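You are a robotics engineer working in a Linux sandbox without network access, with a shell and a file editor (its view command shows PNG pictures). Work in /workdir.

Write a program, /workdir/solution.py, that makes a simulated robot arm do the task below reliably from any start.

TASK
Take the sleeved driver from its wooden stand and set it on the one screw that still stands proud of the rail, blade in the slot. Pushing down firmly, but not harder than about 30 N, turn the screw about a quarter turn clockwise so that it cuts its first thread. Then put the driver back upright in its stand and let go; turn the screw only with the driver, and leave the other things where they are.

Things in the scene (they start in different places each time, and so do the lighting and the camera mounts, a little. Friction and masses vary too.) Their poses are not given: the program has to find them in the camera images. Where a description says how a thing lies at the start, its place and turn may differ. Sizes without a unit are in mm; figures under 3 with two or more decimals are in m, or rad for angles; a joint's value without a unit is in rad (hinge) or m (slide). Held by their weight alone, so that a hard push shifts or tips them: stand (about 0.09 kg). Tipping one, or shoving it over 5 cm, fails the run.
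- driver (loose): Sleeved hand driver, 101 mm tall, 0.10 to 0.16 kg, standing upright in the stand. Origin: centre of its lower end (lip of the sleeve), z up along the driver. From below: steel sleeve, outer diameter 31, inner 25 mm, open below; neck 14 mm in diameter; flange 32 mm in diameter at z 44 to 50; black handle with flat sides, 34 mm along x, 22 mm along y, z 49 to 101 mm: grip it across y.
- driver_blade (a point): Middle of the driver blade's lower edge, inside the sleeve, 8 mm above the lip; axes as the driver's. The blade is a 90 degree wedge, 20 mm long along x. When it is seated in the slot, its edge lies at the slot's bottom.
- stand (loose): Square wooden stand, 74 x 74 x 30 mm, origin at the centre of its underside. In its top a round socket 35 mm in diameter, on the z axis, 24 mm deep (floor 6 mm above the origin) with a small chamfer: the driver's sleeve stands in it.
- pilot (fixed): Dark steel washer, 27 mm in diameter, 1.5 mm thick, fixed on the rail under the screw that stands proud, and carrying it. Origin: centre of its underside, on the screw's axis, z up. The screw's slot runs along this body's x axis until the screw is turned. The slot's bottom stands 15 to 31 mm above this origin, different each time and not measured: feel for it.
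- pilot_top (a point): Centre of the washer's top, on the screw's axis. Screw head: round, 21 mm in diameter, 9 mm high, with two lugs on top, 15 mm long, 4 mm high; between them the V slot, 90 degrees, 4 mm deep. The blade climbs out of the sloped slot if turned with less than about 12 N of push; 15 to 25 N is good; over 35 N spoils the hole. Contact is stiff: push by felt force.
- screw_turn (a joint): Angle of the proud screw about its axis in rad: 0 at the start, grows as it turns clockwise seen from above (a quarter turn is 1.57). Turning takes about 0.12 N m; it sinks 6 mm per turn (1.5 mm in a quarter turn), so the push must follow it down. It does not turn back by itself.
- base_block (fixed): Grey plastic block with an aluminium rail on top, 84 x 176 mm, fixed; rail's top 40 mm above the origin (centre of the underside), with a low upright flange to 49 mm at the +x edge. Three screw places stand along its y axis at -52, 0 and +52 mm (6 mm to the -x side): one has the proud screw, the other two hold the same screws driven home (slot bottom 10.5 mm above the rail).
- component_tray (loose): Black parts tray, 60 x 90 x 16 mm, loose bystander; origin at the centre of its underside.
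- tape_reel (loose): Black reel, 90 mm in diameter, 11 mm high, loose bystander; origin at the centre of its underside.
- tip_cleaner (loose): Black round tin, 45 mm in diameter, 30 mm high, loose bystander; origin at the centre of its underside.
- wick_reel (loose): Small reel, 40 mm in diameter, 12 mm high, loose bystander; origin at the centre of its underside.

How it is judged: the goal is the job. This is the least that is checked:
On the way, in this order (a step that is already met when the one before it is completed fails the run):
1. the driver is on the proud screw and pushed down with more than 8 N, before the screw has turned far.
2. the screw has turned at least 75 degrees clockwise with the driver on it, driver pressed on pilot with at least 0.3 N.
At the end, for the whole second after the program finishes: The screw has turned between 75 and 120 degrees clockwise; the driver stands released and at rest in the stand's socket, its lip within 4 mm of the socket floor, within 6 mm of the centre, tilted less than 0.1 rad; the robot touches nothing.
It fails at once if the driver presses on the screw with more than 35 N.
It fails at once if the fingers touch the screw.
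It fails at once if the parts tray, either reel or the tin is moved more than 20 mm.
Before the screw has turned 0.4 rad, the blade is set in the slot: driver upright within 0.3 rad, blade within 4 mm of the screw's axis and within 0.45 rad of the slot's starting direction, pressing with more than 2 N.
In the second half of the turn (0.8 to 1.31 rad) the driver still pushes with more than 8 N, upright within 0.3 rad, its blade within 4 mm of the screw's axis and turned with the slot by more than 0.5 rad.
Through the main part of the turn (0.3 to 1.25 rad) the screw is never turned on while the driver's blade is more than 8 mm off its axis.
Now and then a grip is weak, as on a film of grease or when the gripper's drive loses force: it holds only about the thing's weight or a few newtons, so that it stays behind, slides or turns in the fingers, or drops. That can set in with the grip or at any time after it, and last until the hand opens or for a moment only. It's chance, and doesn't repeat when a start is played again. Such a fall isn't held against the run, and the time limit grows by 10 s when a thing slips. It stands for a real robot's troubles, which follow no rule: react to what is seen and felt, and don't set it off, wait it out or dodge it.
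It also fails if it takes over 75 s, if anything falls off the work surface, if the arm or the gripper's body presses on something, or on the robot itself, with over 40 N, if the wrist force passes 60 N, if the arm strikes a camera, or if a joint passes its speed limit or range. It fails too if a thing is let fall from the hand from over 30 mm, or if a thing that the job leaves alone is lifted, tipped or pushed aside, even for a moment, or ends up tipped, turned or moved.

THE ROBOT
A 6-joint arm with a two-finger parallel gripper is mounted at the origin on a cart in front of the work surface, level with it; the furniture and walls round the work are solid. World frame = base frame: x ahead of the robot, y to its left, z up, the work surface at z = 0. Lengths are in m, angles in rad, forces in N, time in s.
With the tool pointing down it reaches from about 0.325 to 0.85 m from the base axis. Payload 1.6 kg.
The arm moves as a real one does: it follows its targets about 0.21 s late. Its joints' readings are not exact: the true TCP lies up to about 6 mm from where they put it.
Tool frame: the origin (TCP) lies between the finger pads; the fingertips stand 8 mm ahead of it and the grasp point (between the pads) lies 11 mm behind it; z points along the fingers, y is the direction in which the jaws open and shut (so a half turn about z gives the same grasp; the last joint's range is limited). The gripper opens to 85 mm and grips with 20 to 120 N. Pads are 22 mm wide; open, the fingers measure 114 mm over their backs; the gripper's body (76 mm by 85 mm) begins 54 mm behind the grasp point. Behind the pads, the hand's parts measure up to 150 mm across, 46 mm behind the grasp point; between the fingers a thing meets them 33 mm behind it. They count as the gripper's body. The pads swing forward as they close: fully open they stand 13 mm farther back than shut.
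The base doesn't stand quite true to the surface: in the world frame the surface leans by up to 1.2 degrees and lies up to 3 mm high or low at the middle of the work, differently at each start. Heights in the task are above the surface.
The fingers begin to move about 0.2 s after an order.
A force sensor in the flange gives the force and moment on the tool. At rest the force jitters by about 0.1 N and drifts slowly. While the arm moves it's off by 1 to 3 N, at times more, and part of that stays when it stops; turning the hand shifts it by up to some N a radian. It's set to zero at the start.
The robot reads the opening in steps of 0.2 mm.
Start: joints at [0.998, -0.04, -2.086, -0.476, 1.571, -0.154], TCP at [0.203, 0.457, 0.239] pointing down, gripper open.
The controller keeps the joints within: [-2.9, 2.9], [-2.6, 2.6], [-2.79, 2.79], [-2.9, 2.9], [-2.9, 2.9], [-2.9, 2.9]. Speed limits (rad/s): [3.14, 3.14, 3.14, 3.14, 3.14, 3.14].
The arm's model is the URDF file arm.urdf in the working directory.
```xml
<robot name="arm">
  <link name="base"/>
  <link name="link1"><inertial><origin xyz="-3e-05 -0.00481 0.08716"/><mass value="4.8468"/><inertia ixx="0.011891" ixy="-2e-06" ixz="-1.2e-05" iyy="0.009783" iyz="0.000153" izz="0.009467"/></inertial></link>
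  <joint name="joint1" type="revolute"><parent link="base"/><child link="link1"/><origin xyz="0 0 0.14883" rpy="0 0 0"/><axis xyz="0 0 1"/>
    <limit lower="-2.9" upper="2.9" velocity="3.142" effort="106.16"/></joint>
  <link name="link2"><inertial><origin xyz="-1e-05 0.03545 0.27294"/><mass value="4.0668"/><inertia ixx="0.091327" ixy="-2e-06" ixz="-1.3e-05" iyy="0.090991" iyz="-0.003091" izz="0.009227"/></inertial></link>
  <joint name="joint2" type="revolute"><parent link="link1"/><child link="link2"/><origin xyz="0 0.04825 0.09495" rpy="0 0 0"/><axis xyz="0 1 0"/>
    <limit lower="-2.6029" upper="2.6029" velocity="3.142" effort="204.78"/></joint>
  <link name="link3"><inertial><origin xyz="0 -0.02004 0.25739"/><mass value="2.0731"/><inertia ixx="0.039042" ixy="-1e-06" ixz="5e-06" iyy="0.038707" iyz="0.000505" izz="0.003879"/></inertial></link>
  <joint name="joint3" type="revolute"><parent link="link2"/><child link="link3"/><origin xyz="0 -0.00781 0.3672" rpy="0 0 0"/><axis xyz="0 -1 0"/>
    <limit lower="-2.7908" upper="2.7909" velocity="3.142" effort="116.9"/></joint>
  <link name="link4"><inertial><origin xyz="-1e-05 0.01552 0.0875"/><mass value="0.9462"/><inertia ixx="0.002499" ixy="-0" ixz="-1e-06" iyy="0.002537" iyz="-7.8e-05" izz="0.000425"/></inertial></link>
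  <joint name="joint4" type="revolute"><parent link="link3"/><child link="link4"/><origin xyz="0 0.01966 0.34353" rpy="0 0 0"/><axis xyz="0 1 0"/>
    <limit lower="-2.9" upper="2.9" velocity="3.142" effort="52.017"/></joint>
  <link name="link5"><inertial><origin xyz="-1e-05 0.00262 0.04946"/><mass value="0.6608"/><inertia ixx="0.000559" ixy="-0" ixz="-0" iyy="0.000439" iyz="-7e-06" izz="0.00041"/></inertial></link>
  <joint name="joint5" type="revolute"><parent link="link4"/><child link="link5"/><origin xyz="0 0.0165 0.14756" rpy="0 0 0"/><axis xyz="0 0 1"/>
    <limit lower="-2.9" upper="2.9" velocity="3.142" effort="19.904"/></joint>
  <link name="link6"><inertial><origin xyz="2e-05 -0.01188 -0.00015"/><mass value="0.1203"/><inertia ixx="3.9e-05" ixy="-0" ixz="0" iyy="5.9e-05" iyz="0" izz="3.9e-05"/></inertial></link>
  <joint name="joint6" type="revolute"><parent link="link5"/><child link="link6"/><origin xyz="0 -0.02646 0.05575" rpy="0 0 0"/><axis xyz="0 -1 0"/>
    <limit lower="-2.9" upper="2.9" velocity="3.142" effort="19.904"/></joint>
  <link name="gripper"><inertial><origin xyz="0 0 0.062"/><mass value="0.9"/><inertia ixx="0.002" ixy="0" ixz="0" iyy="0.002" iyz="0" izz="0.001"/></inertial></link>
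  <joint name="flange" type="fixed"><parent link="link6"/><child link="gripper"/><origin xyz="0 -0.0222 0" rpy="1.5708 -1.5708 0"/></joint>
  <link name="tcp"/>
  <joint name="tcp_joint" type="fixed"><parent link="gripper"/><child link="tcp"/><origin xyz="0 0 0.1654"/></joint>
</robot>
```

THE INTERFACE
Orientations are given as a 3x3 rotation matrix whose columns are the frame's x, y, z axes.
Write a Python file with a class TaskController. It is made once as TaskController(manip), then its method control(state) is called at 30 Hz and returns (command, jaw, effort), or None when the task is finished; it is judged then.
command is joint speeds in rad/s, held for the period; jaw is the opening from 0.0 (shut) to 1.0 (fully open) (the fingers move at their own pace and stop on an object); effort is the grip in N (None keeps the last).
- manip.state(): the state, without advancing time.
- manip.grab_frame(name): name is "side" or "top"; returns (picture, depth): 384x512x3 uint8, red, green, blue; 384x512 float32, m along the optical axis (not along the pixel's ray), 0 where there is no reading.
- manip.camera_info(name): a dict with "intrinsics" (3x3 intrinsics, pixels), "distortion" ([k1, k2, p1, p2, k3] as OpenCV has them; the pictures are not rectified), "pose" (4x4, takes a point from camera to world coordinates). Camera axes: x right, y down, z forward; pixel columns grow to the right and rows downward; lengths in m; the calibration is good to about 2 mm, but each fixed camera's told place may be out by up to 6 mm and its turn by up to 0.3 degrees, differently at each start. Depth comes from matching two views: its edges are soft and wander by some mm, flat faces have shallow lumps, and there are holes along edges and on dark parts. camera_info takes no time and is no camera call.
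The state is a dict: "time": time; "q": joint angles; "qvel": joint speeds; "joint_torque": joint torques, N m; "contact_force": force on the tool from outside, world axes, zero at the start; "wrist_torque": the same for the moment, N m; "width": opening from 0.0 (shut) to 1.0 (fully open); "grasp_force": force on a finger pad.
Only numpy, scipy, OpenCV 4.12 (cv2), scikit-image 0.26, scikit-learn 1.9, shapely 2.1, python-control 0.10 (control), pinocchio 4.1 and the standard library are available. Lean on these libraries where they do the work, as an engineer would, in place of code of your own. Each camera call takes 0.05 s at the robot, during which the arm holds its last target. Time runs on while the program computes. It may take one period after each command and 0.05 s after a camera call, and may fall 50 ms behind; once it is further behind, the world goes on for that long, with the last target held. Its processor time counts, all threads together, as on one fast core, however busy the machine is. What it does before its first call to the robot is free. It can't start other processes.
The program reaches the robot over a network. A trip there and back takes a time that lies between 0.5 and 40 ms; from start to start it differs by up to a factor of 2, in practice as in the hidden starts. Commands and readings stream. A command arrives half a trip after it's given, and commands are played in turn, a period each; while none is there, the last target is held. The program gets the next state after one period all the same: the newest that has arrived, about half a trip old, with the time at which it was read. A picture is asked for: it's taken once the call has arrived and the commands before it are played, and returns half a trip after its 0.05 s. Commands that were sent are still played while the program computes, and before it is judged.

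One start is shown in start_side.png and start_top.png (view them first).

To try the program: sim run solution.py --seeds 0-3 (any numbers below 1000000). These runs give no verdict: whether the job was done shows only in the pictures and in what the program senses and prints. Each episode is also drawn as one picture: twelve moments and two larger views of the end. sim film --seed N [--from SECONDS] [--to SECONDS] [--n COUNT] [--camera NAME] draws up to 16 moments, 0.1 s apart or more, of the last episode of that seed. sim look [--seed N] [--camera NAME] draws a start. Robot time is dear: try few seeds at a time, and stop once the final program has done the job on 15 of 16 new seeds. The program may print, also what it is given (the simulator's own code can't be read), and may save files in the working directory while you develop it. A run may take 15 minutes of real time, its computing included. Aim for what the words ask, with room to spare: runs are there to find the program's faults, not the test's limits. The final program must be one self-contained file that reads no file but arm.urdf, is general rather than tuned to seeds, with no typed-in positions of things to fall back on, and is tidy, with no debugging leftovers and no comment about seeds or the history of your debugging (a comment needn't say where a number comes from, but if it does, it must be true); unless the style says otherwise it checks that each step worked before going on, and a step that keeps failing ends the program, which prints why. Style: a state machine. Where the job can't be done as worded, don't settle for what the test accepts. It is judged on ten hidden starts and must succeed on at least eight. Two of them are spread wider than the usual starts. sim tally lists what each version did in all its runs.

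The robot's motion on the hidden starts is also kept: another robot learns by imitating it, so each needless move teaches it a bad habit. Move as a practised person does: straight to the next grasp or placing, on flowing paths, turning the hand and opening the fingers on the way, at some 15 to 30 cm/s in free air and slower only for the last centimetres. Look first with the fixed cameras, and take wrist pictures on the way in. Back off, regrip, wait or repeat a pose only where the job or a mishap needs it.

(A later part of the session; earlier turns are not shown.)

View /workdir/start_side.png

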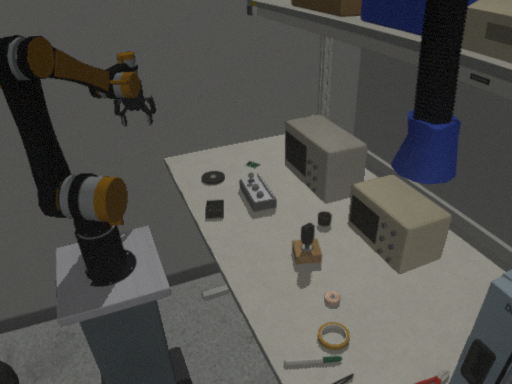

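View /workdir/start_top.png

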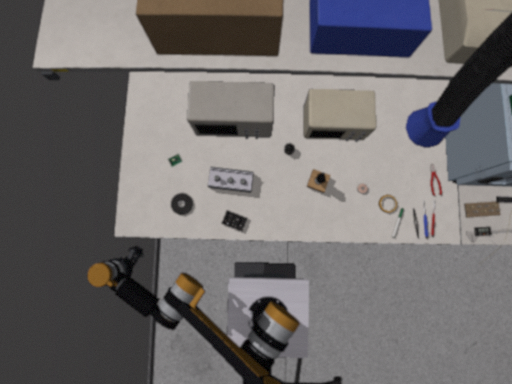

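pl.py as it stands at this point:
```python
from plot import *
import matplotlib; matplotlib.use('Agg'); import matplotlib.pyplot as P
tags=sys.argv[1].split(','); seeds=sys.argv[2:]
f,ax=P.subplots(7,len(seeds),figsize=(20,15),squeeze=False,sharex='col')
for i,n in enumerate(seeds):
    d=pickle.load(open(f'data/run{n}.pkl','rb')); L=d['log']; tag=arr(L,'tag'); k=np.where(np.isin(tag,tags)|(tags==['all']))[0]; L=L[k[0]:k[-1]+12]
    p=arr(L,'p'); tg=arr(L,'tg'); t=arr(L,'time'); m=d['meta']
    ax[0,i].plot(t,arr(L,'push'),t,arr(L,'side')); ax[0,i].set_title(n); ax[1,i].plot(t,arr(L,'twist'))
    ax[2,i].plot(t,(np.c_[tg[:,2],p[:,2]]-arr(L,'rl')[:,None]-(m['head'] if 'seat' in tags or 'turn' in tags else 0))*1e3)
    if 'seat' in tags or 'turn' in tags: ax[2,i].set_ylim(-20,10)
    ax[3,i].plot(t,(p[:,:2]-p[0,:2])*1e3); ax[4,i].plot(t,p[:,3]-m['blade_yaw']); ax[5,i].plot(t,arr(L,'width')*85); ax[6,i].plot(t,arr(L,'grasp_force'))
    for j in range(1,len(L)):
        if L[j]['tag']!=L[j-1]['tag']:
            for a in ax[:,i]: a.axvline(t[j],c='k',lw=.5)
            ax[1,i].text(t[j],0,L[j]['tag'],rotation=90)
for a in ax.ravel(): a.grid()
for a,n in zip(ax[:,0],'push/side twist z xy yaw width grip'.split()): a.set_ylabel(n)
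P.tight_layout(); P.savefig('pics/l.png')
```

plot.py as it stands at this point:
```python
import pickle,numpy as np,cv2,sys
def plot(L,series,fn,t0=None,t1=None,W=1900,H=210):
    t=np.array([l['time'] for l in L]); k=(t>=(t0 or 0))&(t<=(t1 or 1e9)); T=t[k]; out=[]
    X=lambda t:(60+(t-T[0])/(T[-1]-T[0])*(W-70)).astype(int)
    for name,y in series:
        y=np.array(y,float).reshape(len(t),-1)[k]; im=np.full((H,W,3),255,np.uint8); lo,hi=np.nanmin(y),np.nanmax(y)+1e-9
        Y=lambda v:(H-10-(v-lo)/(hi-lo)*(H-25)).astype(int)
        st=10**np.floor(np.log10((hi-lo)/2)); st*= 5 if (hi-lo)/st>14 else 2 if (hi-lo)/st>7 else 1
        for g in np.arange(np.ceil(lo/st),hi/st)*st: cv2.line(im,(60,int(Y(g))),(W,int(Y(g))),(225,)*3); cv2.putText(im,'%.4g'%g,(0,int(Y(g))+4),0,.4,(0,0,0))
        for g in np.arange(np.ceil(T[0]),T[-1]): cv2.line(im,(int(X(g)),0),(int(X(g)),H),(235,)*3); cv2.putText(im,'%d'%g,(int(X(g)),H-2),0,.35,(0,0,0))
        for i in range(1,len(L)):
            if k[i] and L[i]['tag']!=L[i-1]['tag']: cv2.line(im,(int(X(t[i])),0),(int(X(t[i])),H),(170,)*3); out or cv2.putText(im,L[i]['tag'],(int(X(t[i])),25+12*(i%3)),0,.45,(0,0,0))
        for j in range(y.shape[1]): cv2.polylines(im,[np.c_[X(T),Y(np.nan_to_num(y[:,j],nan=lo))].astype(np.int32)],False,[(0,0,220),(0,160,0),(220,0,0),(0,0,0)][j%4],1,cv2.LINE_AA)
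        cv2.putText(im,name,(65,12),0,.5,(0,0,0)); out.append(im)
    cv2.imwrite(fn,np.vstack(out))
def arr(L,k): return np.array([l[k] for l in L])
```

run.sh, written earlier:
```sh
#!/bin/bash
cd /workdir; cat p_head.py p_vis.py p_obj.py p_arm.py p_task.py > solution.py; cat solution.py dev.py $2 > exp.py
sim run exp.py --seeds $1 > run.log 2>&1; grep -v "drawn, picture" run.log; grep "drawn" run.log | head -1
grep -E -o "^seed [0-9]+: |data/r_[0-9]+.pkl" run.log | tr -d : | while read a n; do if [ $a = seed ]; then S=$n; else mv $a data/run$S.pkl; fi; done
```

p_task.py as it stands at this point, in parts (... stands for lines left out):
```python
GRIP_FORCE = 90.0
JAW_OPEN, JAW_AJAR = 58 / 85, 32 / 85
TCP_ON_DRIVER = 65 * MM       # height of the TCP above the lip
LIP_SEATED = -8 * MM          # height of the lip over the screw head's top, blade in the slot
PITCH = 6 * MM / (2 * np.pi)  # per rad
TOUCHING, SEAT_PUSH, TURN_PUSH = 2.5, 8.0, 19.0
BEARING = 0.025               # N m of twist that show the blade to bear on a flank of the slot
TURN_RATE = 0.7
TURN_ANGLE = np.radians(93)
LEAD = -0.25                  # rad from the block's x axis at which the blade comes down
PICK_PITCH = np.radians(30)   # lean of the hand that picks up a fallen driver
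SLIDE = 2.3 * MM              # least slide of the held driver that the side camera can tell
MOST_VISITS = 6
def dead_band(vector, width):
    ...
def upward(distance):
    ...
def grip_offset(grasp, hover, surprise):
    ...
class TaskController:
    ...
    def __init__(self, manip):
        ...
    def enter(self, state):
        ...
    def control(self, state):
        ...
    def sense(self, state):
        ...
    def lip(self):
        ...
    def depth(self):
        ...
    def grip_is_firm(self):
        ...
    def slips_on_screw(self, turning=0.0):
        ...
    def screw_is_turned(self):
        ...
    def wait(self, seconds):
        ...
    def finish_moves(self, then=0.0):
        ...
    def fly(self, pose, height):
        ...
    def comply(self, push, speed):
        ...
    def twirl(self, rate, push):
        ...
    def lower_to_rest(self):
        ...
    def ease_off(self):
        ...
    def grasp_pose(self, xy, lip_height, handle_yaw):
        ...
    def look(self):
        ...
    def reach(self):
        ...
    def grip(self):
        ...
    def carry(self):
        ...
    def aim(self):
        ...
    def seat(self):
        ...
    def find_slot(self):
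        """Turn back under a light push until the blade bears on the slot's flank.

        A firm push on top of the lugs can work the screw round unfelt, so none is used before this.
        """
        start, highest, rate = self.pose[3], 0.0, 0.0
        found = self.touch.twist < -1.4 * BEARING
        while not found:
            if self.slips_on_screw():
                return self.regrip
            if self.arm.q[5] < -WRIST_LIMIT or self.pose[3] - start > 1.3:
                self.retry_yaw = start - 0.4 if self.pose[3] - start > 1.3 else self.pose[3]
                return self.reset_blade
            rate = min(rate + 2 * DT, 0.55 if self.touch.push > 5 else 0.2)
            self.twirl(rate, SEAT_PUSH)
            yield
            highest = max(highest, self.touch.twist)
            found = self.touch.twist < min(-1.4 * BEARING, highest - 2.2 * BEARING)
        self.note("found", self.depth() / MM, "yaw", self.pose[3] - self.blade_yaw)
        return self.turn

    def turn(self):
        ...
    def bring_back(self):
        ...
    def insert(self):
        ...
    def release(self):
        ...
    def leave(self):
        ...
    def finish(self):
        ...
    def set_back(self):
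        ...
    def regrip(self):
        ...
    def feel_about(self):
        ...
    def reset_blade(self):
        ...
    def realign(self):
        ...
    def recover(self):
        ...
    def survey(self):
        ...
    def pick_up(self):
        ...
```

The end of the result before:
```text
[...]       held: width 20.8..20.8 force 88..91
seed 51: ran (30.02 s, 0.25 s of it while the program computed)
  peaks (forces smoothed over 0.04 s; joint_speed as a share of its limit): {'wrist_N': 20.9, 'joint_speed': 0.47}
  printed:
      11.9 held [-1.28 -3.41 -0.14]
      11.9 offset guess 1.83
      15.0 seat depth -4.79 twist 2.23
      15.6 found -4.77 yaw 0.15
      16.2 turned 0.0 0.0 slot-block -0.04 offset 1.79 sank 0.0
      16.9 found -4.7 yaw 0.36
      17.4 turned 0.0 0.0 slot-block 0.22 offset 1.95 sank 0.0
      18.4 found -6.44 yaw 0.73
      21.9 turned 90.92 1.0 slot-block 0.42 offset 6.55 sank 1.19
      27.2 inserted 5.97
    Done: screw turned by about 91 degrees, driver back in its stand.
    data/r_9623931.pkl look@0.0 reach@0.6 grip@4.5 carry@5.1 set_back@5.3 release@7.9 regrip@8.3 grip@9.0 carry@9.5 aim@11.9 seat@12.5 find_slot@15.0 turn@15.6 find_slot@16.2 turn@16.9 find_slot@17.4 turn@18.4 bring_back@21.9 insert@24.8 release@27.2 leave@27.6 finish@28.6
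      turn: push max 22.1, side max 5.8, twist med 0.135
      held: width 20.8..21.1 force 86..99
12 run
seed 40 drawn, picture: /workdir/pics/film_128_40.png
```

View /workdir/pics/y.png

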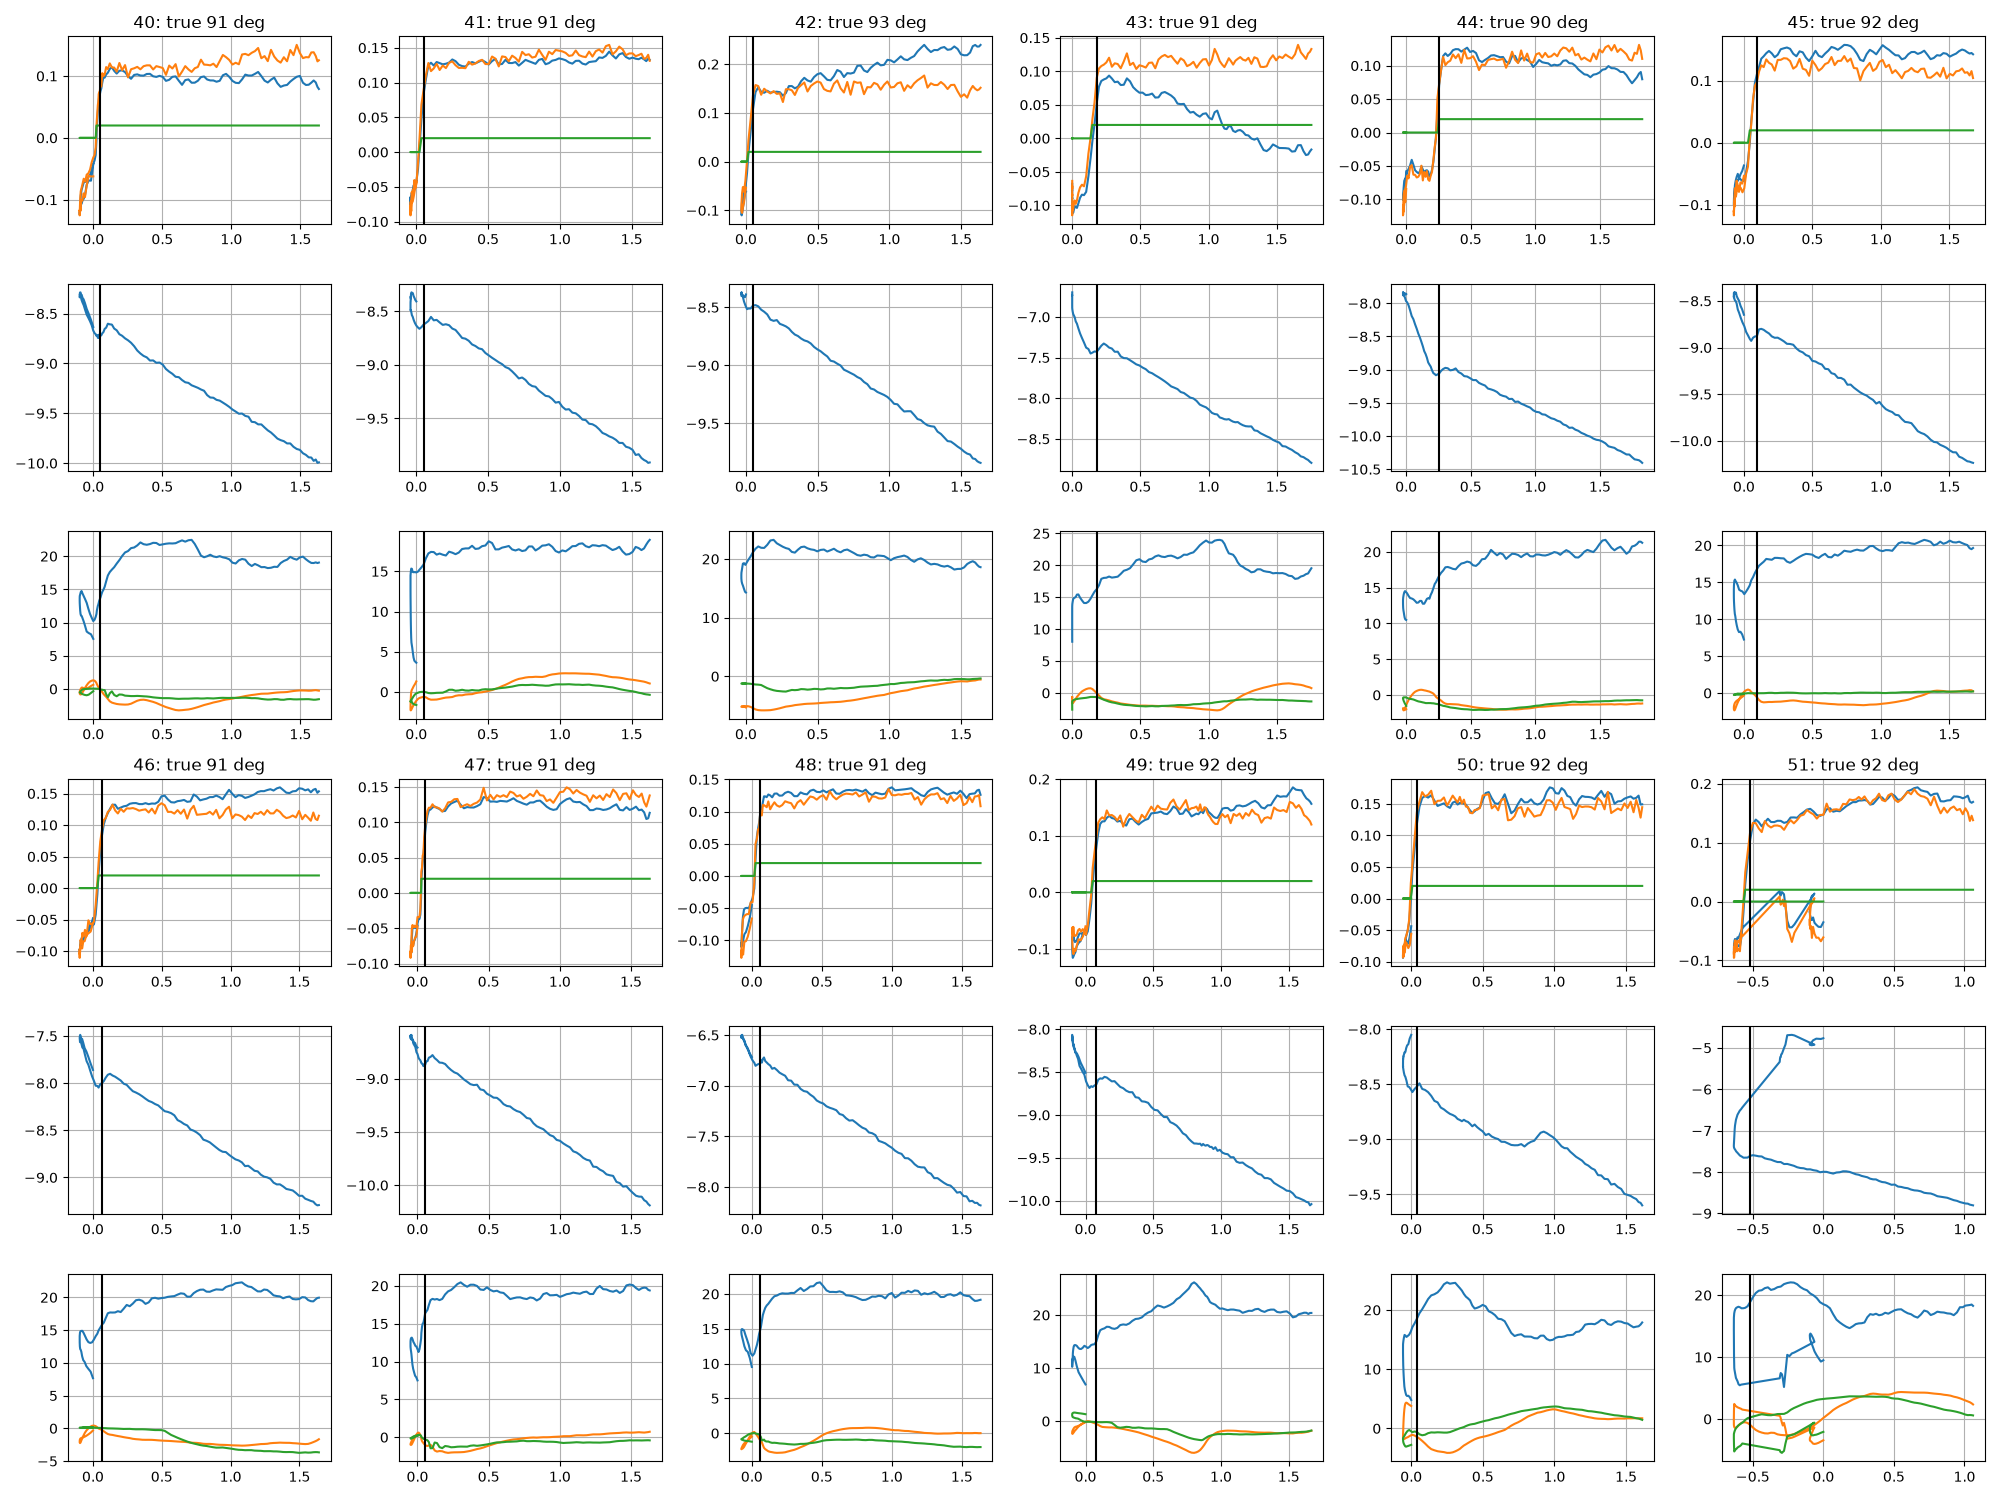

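```bash
cd /workdir && cat x2.py; python3 - <<'E'
def sub(f,a,b):
    s=open(f).read(); assert s.count(a)==1,(f,a,s.count(a)); open(f,'w').write(s.replace(a,b))
T='p_task.py'
sub(T,'''            found = self.touch.twist < min(-1.4 * BEARING, highest - 2.2 * BEARING)''','''            rubbing = 5 * MM * np.linalg.norm(self.touch.side)  # the sleeve's drag on the head
            found = self.touch.twist < min(-1.4 * BEARING - rubbing, highest - 2.2 * BEARING)''')
E
cat > x3.py <<'E'
_B2=TaskController
class TaskController(_B2):
    inj=0
    def control(s,st):
        r=_B2.control(s,st)
        if r is None: return r
        if not hasattr(s,'at'): s.at=0.3+1.1*(s.side.surface[2,3]*1e6%1); print('inject at',s.at)
        if s.inj==0 and s.name=='turn' and s.bite.turned>s.at: s.inj=1
        if s.inj==1 and r[1]>0: s.inj=2
        return (r[0],r[1],20.0) if s.inj==1 else r
E
./run.sh 41,45,50 x3.py; OMP_NUM_THREADS=1 python3 pl.py seat,turn 41 45 50;  ./run.sh 25,46 x2.py
```

View /workdir/pics/l.png

```text
_ctl=TaskController.control
def _control(s,st):
    r=_ctl(s,st)
    if r is None: return r
    want='carry' if int(s.side.surface[2,3]*1e8)%2 else 'bring_back'
    if s.name==want and not hasattr(s,'drop') and s.arm.target[1]-s.home[1] > .02 and (s.arm.velocity[1]>.15 if want=='carry' else s.arm.target[1]-s.home[1]<.2): s.drop=st['time']; print('  DROP in',want,st['time'])
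    if hasattr(s,'drop') and st['time']<s.drop+.25: return r[0],.36,r[2]
    return r
TaskController.control=_control
seed 41: ran (24.24 s, 0.3 s of it while the program computed)
  peaks (forces smoothed over 0.04 s; joint_speed as a share of its limit): {'wrist_N': 17.83, 'joint_speed': 0.58}
  printed:
    inject at 0.8256987351017642
      7.5 held [-0.21 -3.25  0.14]
      7.5 offset guess 2.32
      9.9 seat depth -5.53 twist -0.71
      12.3 found -8.26 yaw 0.79
      15.5 turned 90.58 1.0 slot-block 0.47 offset 3.91 sank 1.35
      21.4 inserted 6.04
    Done: screw turned by about 91 degrees, driver back in its stand.
    data/r_125547.pkl look@0.0 reach@0.6 grip@4.0 carry@4.5 aim@7.5 seat@8.0 find_slot@9.9 turn@12.3 bring_back@15.5 insert@19.0 release@21.4 leave@21.8 finish@22.8
      turn: push max 19.1, side max 2.7, twist med 0.127
      held: width 21.0..21.0 force 87..90
seed 45: ran (23.9 s, 0.36 s of it while the program computed)
  peaks (forces smoothed over 0.04 s; joint_speed as a share of its limit): {'wrist_N': 18.85, 'joint_speed': 0.4}
  printed:
    inject at 0.9763885523838327
      8.3 held [-2.22 -4.77 -0.01]
      8.3 offset guess 1.69
      11.0 seat depth -8.14 twist 6.61
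      11.7 found -8.76 yaw 0.19
      15.2 turned 91.39 1.0 slot-block -0.14 offset 1.57 sank 1.37
      21.1 inserted 5.98
    Done: screw turned by about 91 degrees, driver back in its stand.
    data/r_918861.pkl look@0.0 reach@0.7 grip@4.9 carry@5.5 aim@8.3 seat@8.9 find_slot@11.0 turn@11.7 bring_back@15.2 insert@18.6 release@21.1 leave@21.5 finish@22.5
      turn: push max 20.7, side max 2.1, twist med 0.141
      held: width 21.0..21.0 force 87..91
seed 50: ran (24.05 s, 0.17 s of it while the program computed)
  peaks (forces smoothed over 0.04 s; joint_speed as a share of its limit): {'wrist_N': 24.17, 'joint_speed': 0.48}
  printed:
    inject at 0.791415566524347
      7.3 held [ 2.15 -5.83 -0.22]
      7.3 offset guess 5.34
      9.8 seat depth -5.48 twist -0.19
      11.9 found -7.91 yaw 0.76
      15.6 turned 90.79 1.0 slot-block 0.48 offset 8.67 sank 0.94
      21.2 inserted 6.03
    Done: screw turned by about 91 degrees, driver back in its stand.
    data/r_374944.pkl look@0.0 reach@0.5 grip@4.1 carry@4.7 aim@7.3 seat@7.9 find_slot@9.8 turn@11.9 bring_back@15.6 insert@18.8 release@21.2 leave@21.6 finish@22.6
      turn: push max 25.3, side max 6.5, twist med 0.135
      held: width 20.8..20.8 force 88..91
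3 run
seed 41 drawn, picture: /workdir/pics/film_131_41.png
seed 25: ran (52.99 s, 0.46 s of it while the program computed)
  peaks (forces smoothed over 0.04 s; joint_speed as a share of its limit): {'wrist_N': 18.78, 'joint_speed': 0.7}
  printed:
      11.7 held [-0.89 -3.84 -0.28]
      11.7 offset guess 3.32
      14.3 seat depth -7.78 twist 4.9
      15.5 found -9.33 yaw 0.32
      18.7 turned 91.36 1.0 slot-block 0.0 offset 4.82 sank 1.39
      DROP in bring_back 19.975
      23.4 lying [ 438.71 -224.32] 1.46
      30.9 realign [-9.81  8.87  0.39] stand moved [  0.31 -17.35]
      33.4 inserted 28.43
      34.4 realign [ 1.2  -0.98  1.01] stand moved [  0.31 -17.35]
      36.9 inserted 29.33
      37.9 realign [ 0.75 -1.01  0.37] stand moved [  0.31 -17.35]
      40.4 inserted 29.86
      41.4 realign [ 1.15 -1.27  0.24] stand moved [  0.31 -17.35]
      43.8 inserted 30.12
      44.9 realign [ 1.33 -0.36 -0.34] stand moved [  0.31 -17.35]
      47.3 inserted 29.75
      48.4 realign [ 1.11 -1.75  0.41] stand moved [  0.31 -17.35]
      50.8 inserted 30.2
    Stopped in state 'realign': this step keeps failing
    data/r_1303272.pkl look@0.0 reach@0.7 grip@4.7 carry@5.3 set_back@5.5 release@7.7 regrip@8.1 grip@8.8 carry@9.3 aim@11.7 seat@12.3 find_slot@14.3 turn@15.5 bring_back@18.7 recover@20.6 survey@21.4 pick_up@23.4 realign@30.7 insert@31.9 realign@34.2 insert@35.4 realign@37.7 insert@38.9 realign@41.2 insert@42.4 realign@44.7 insert@45.8 realign@48.2 insert@49.3 realign@51.6
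      turn: push max 20.3, side max 3.7, twist med 0.121
      held: width 17.4..30.7 force 0..91
seed 46: ran (32.22 s, 0.3 s of it while the program computed)
  peaks (forces smoothed over 0.04 s; joint_speed as a share of its limit): {'wrist_N': 20.81, 'joint_speed': 0.64}
  printed:
      7.8 held [-1.06 -2.07  0.61]
      7.8 offset guess 1.92
      10.1 seat depth -5.15 twist 0.95
      11.5 found -7.82 yaw 0.44
      15.0 turned 91.09 1.0 slot-block 0.11 offset 0.88 sank 1.4
      DROP in bring_back 16.6333
      20.2 lying [ 494.62 -167.23] 4.17
      26.2 realign [  0.78   0.15 -11.04] stand moved [-0.62  0.82]
      29.5 inserted 4.97
    Done: screw turned by about 91 degrees, driver back in its stand.
    data/r_411120.pkl look@0.0 reach@0.6 grip@4.5 carry@5.0 aim@7.8 seat@8.4 find_slot@10.1 turn@11.5 bring_back@15.0 recover@17.2 survey@18.0 pick_up@20.2 realign@26.0 insert@27.0 release@29.5 leave@29.8 finish@30.8
      turn: push max 22.6, side max 3.4, twist med 0.137
      held: width 17.4..31.5 force 0..91
2 run
seed 25 drawn, picture: /workdir/pics/film_133_25.png
```

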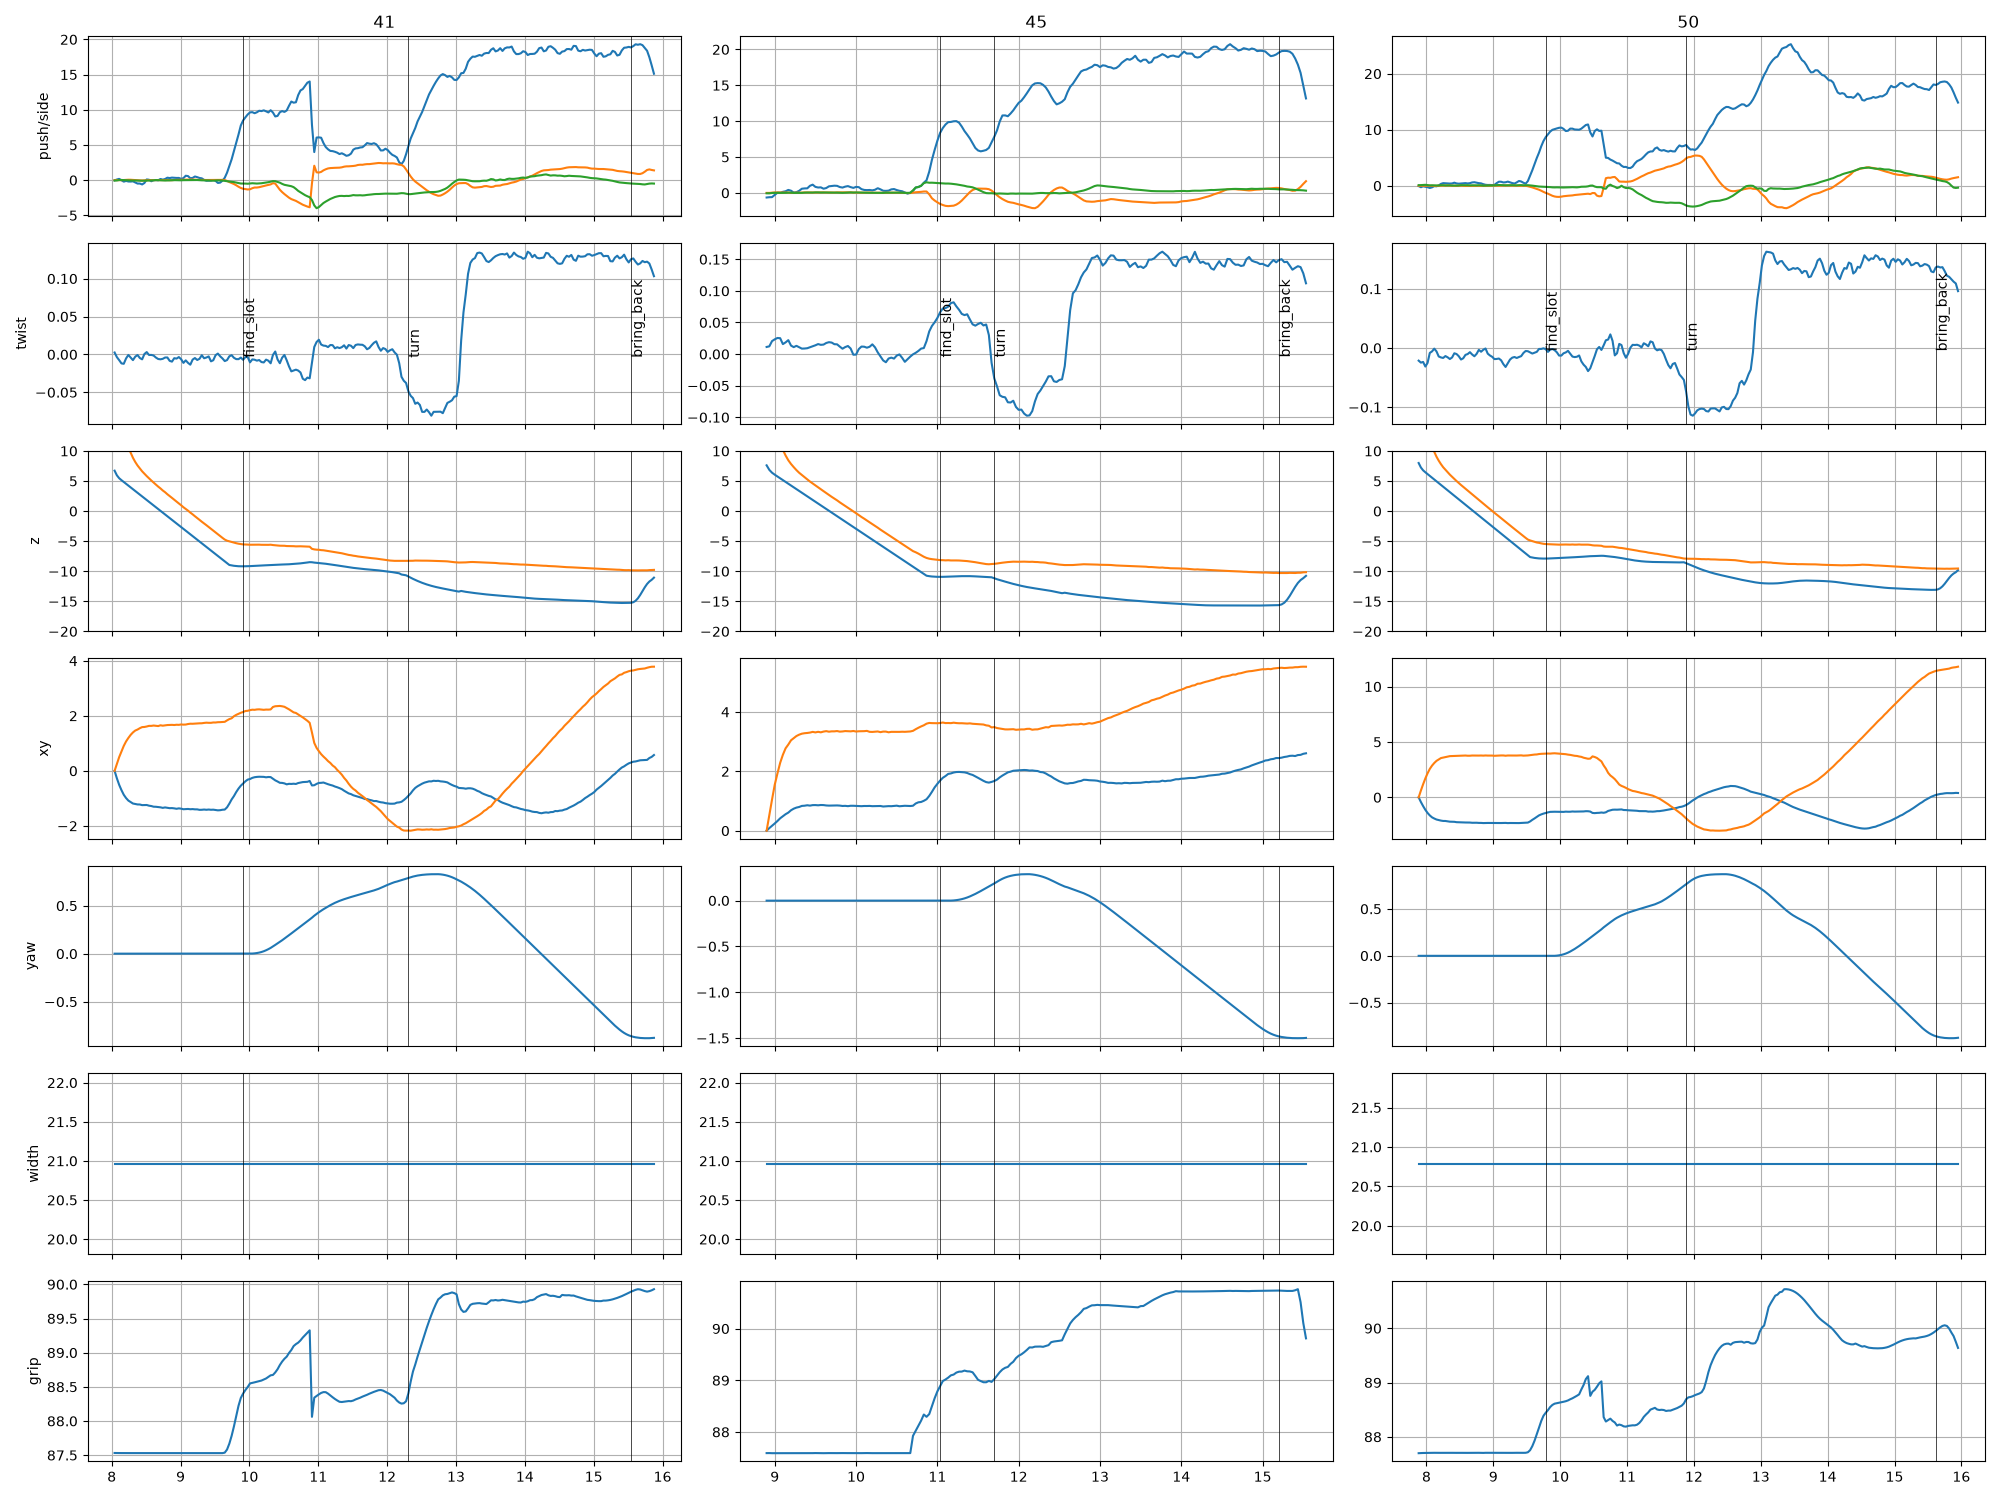

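```bash
cd /workdir && cat > x3.py <<'E'
_B2=TaskController
class TaskController(_B2):
    inj=0
    def control(s,st):
        if s.inj==1: st=dict(st,grasp_force=8.0)
        r=_B2.control(s,st)
        if r is None: return r
        if not hasattr(s,'at'): s.at=0.2+1.2*(s.side.surface[2,3]*1e7%1); print('inject at',s.at)
        if s.inj==0 and s.name=='turn' and s.bite.turned>s.at: s.inj=1
        if s.inj==1 and r[1]>0: s.inj=2
        return r
E
./run.sh 41,50 x3.py; sim film --seed 25 --from 19.5 --to 34 --n 16 --camera side
```

```text
seed 41: ran (33.68 s, 0.28 s of it while the program computed)
  peaks (forces smoothed over 0.04 s; joint_speed as a share of its limit): {'wrist_N': 18.53, 'joint_speed': 0.63}
  printed:
    inject at 1.1348952920176087
      11.2 held [-0.58 -3.07  0.3 ]
      11.2 offset guess 2.14
      13.6 seat depth -5.75 twist 0.52
      15.6 found -8.18 yaw 0.66
      18.6 turned 67.18 1.0 slot-block 0.29 offset 3.47 sank 0.94
      21.4 seat depth -8.27 twist -1.48
      21.7 found -8.17 yaw -0.59
      23.9 turned 23.76 1.0 slot-block -0.93 offset 3.18 sank 0.19
      27.5 realign [ 1.26  1.22 -2.84] stand moved [-2.82  1.8 ]
      30.9 inserted 3.72
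    Done: screw turned by about 91 degrees, driver back in its stand.
    data/r_125547.pkl look@0.0 reach@0.6 grip@4.0 carry@4.5 set_back@4.7 release@6.6 regrip@7.0 grip@7.7 carry@8.2 aim@11.2 seat@11.8 find_slot@13.6 turn@15.6 regrip@18.6 grip@19.6 seat@20.1 find_slot@21.4 turn@21.7 bring_back@23.9 realign@27.3 insert@28.3 release@30.9 leave@31.2 finish@32.2
      turn: push max 19.7, side max 3.3, twist med 0.054
      held: width 21.0..21.0 force 87..94
seed 50: ran (44.07 s, 0.45 s of it while the program computed)
  peaks (forces smoothed over 0.04 s; joint_speed as a share of its limit): {'wrist_N': 23.88, 'joint_speed': 0.49}
  printed:
    inject at 0.7608970893576044
      7.5 held [ 2.09 -5.92 -0.37]
      7.5 offset guess 5.44
      9.9 seat depth -5.47 twist 0.18
      12.0 found -8.07 yaw 0.78
      14.4 turned 45.58 1.0 slot-block 0.5 offset 6.95 sank 0.43
      16.1 seat depth -8.13 twist -0.15
      16.4 found -8.12 yaw -0.03
      18.4 turned 45.4 1.0 slot-block -0.32 offset 7.53 sank 0.3
      21.8 realign [ 3.25  2.26 -3.  ] stand moved [-0.62 -0.09]
      24.1 inserted 27.11
      25.1 realign [0.68 0.18 0.78] stand moved [-0.62 -0.09]
      27.7 inserted 27.93
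      28.7 realign [ 0.91 -0.98  0.46] stand moved [-0.62 -0.09]
      31.2 inserted 28.28
      32.2 realign [ 1.53  0.5  -0.02] stand moved [-0.62 -0.09]
      34.8 inserted 28.36
      35.8 realign [ 0.7  -1.06  0.04] stand moved [-0.62 -0.09]
      38.4 inserted 28.34
      39.4 realign [1.24 0.37 0.23] stand moved [-0.62 -0.09]
      41.9 inserted 28.63
    Stopped in state 'realign': this step keeps failing
    data/r_374944.pkl look@0.0 reach@0.7 grip@4.3 carry@4.8 aim@7.5 seat@8.1 find_slot@9.9 turn@12.0 regrip@14.4 grip@15.4 seat@15.8 find_slot@16.1 turn@16.4 bring_back@18.4 realign@21.6 insert@22.6 realign@24.9 insert@26.1 realign@28.5 insert@29.7 realign@32.0 insert@33.2 realign@35.6 insert@36.8 realign@39.2 insert@40.4 realign@42.7
      turn: push max 25.3, side max 6.7, twist med 0.133
      held: width 20.8..20.8 force 88..91
2 run
seed 41 drawn, picture: /workdir/pics/film_135_41.png
picture: /workdir/pics/part_2_25.png
```

View /workdir/pics/part_2_25.png

```bash
cd /workdir && cat > tc.py <<'E'
import pickle,sys
from plot import *
np.set_printoptions(precision=1,suppress=True,linewidth=170)
for n in sys.argv[1:]:
    d=pickle.load(open(f'data/run{n}.pkl','rb')); L=d['log']; tag=arr(L,'tag'); p=arr(L,'p'); W=np.c_[arr(L,'wrist_torque'),arr(L,'contact_force')]; push=arr(L,'push')
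    g=np.where(tag=='carry')[0][0]; print(n,'cam',d['poses']['side'][:3,3]*1e3,'grasp',p[g]*1e3)
    for i in np.where((tag[1:]=='insert')&(tag[:-1]!='insert'))[0]:
        j=i+1
        while j<len(L) and tag[j]=='insert': j+=1
        k=[m for m in range(i,j) if push[m]>2.5]
        if not k: continue
        out=[]
        for z,m in ((i,k[0]+6),(i,k[0]+20),(k[0]-6,k[0]+6),(k[0]-6,k[0]+20)):
            r=W[m-5:m+1].mean(0)-W[z-5:z+1].mean(0); out.append((np.array([-r[1],r[0]])-.245*r[3:5])/r[5]*1e3)
        print('  pos-grasp',(p[k[0]]-p[g])[:3]*1e3,'end',(p[k[-1]]-p[g])[:3]*1e3,'contact',*out,'F',r[3:])
E
python3 tc.py 50 25 41; OMP_NUM_THREADS=1 python3 pl.py realign,insert 50 25
```

View /workdir/pics/l.png

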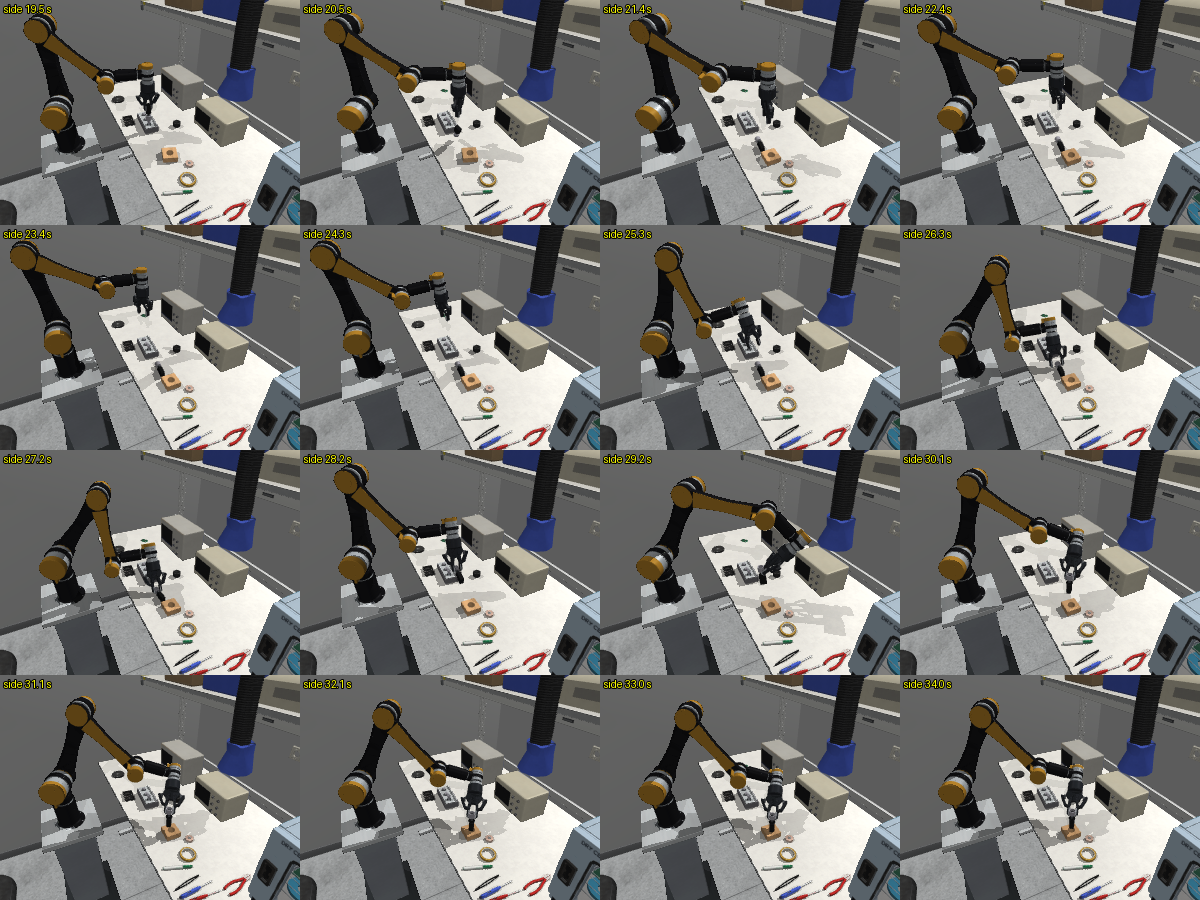

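```text
50 cam [  90.  -965.5  764.5] grasp [ 505.6 -168.7   72.   478.8]
  pos-grasp [-3.5 -2.6 23.2] end [-2.8 -3.2 23.2] contact [3.6 2.6] [7.5 0.1] [ 2.2 -4.3] [ 6.4 -5.1] F [-2.7  1.2 17.2]
  pos-grasp [-2.8 -3.4 23.2] end [-2.2 -3.8 23.3] contact [ 3.8 -3. ] [ 5.9 -0.7] [ 3.3 -8.4] [ 5.6 -5. ] F [-2.7  1.3 18.4]
  pos-grasp [-2.8 -2.5 23.2] end [-2.6 -2.7 23.4] contact [ 3.9 -7.8] [ 8.1 -7.3] [-3.4 -9.9] [ 3.1 -8.7] F [-2.4  1.  16.3]
  pos-grasp [-3.4 -3.4 23.2] end [-2.6 -3.9 23.3] contact [ 5.1 -2. ] [ 9.7 -4.1] [ 3.6 -8.2] [ 8.8 -8.6] F [-2.8  1.5 16.1]
  pos-grasp [-3.  -2.6 23.2] end [-2.2 -3.2 23.2] contact [  4.9 -12.7] [ 7.4 -9.9] [  8.3 -14.8] [ 10.  -11.5] F [-2.6  1.4 16.2]
  pos-grasp [-3.4 -3.3 23.3] end [-2.6 -3.8 23.3] contact [  2.1 -12.1] [ 4.3 -9.5] [  1.6 -13.5] [  4.  -10.4] F [-2.4  1.7 15.9]
25 cam [  60.5 -985.3  792.7] grasp [ 453.4 -316.4   73.9  -17.1]
  pos-grasp [10.2 -8.8 28.7] end [10.  -9.  28.7] contact [ -80.7 -118.8] [ -79.3 -128. ] [ -73.6 -135.9] [ -74.7 -139.3] F [-1.4  0.3 12.4]
  pos-grasp [ 9.7 -8.3 28.6] end [ 9.8 -8.3 28.6] contact [ -71.2 -139.3] [ -67.8 -144. ] [ -65.9 -140.8] [ -64.3 -145.1] F [-2.9  0.9 12.8]
  pos-grasp [10.1 -8.1 28.5] end [10.7 -8.6 28.5] contact [ -82.7 -150.5] [ -77.5 -151.3] [ -68.3 -148.2] [ -67.4 -149.8] F [-3.   1.5 13.9]
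  pos-grasp [10.2 -7.6 28.6] end [10.4 -7.6 28.8] contact [ -62.  -137.3] [ -66.6 -140.1] [ -70.4 -148.8] [ -72.9 -148.5] F [-2.8  1.2 13.5]
  pos-grasp [10.  -8.3 28.6] end [10.1 -8.5 28.7] contact [ -60.6 -148.5] [ -70.7 -144.3] [ -68.6 -161.5] [ -76.8 -153.1] F [-2.7  1.9 13.7]
  pos-grasp [10.3 -7.3 28.6] end [10.8 -7.8 28.6] contact [ -72.4 -144.7] [ -72.4 -146.2] [ -67.7 -139.1] [ -68.8 -142. ] F [-3.2  0.6 13.6]
41 cam [  77.7 -973.5  756.5] grasp [ 398.6 -161.2   72.9  818.2]
```

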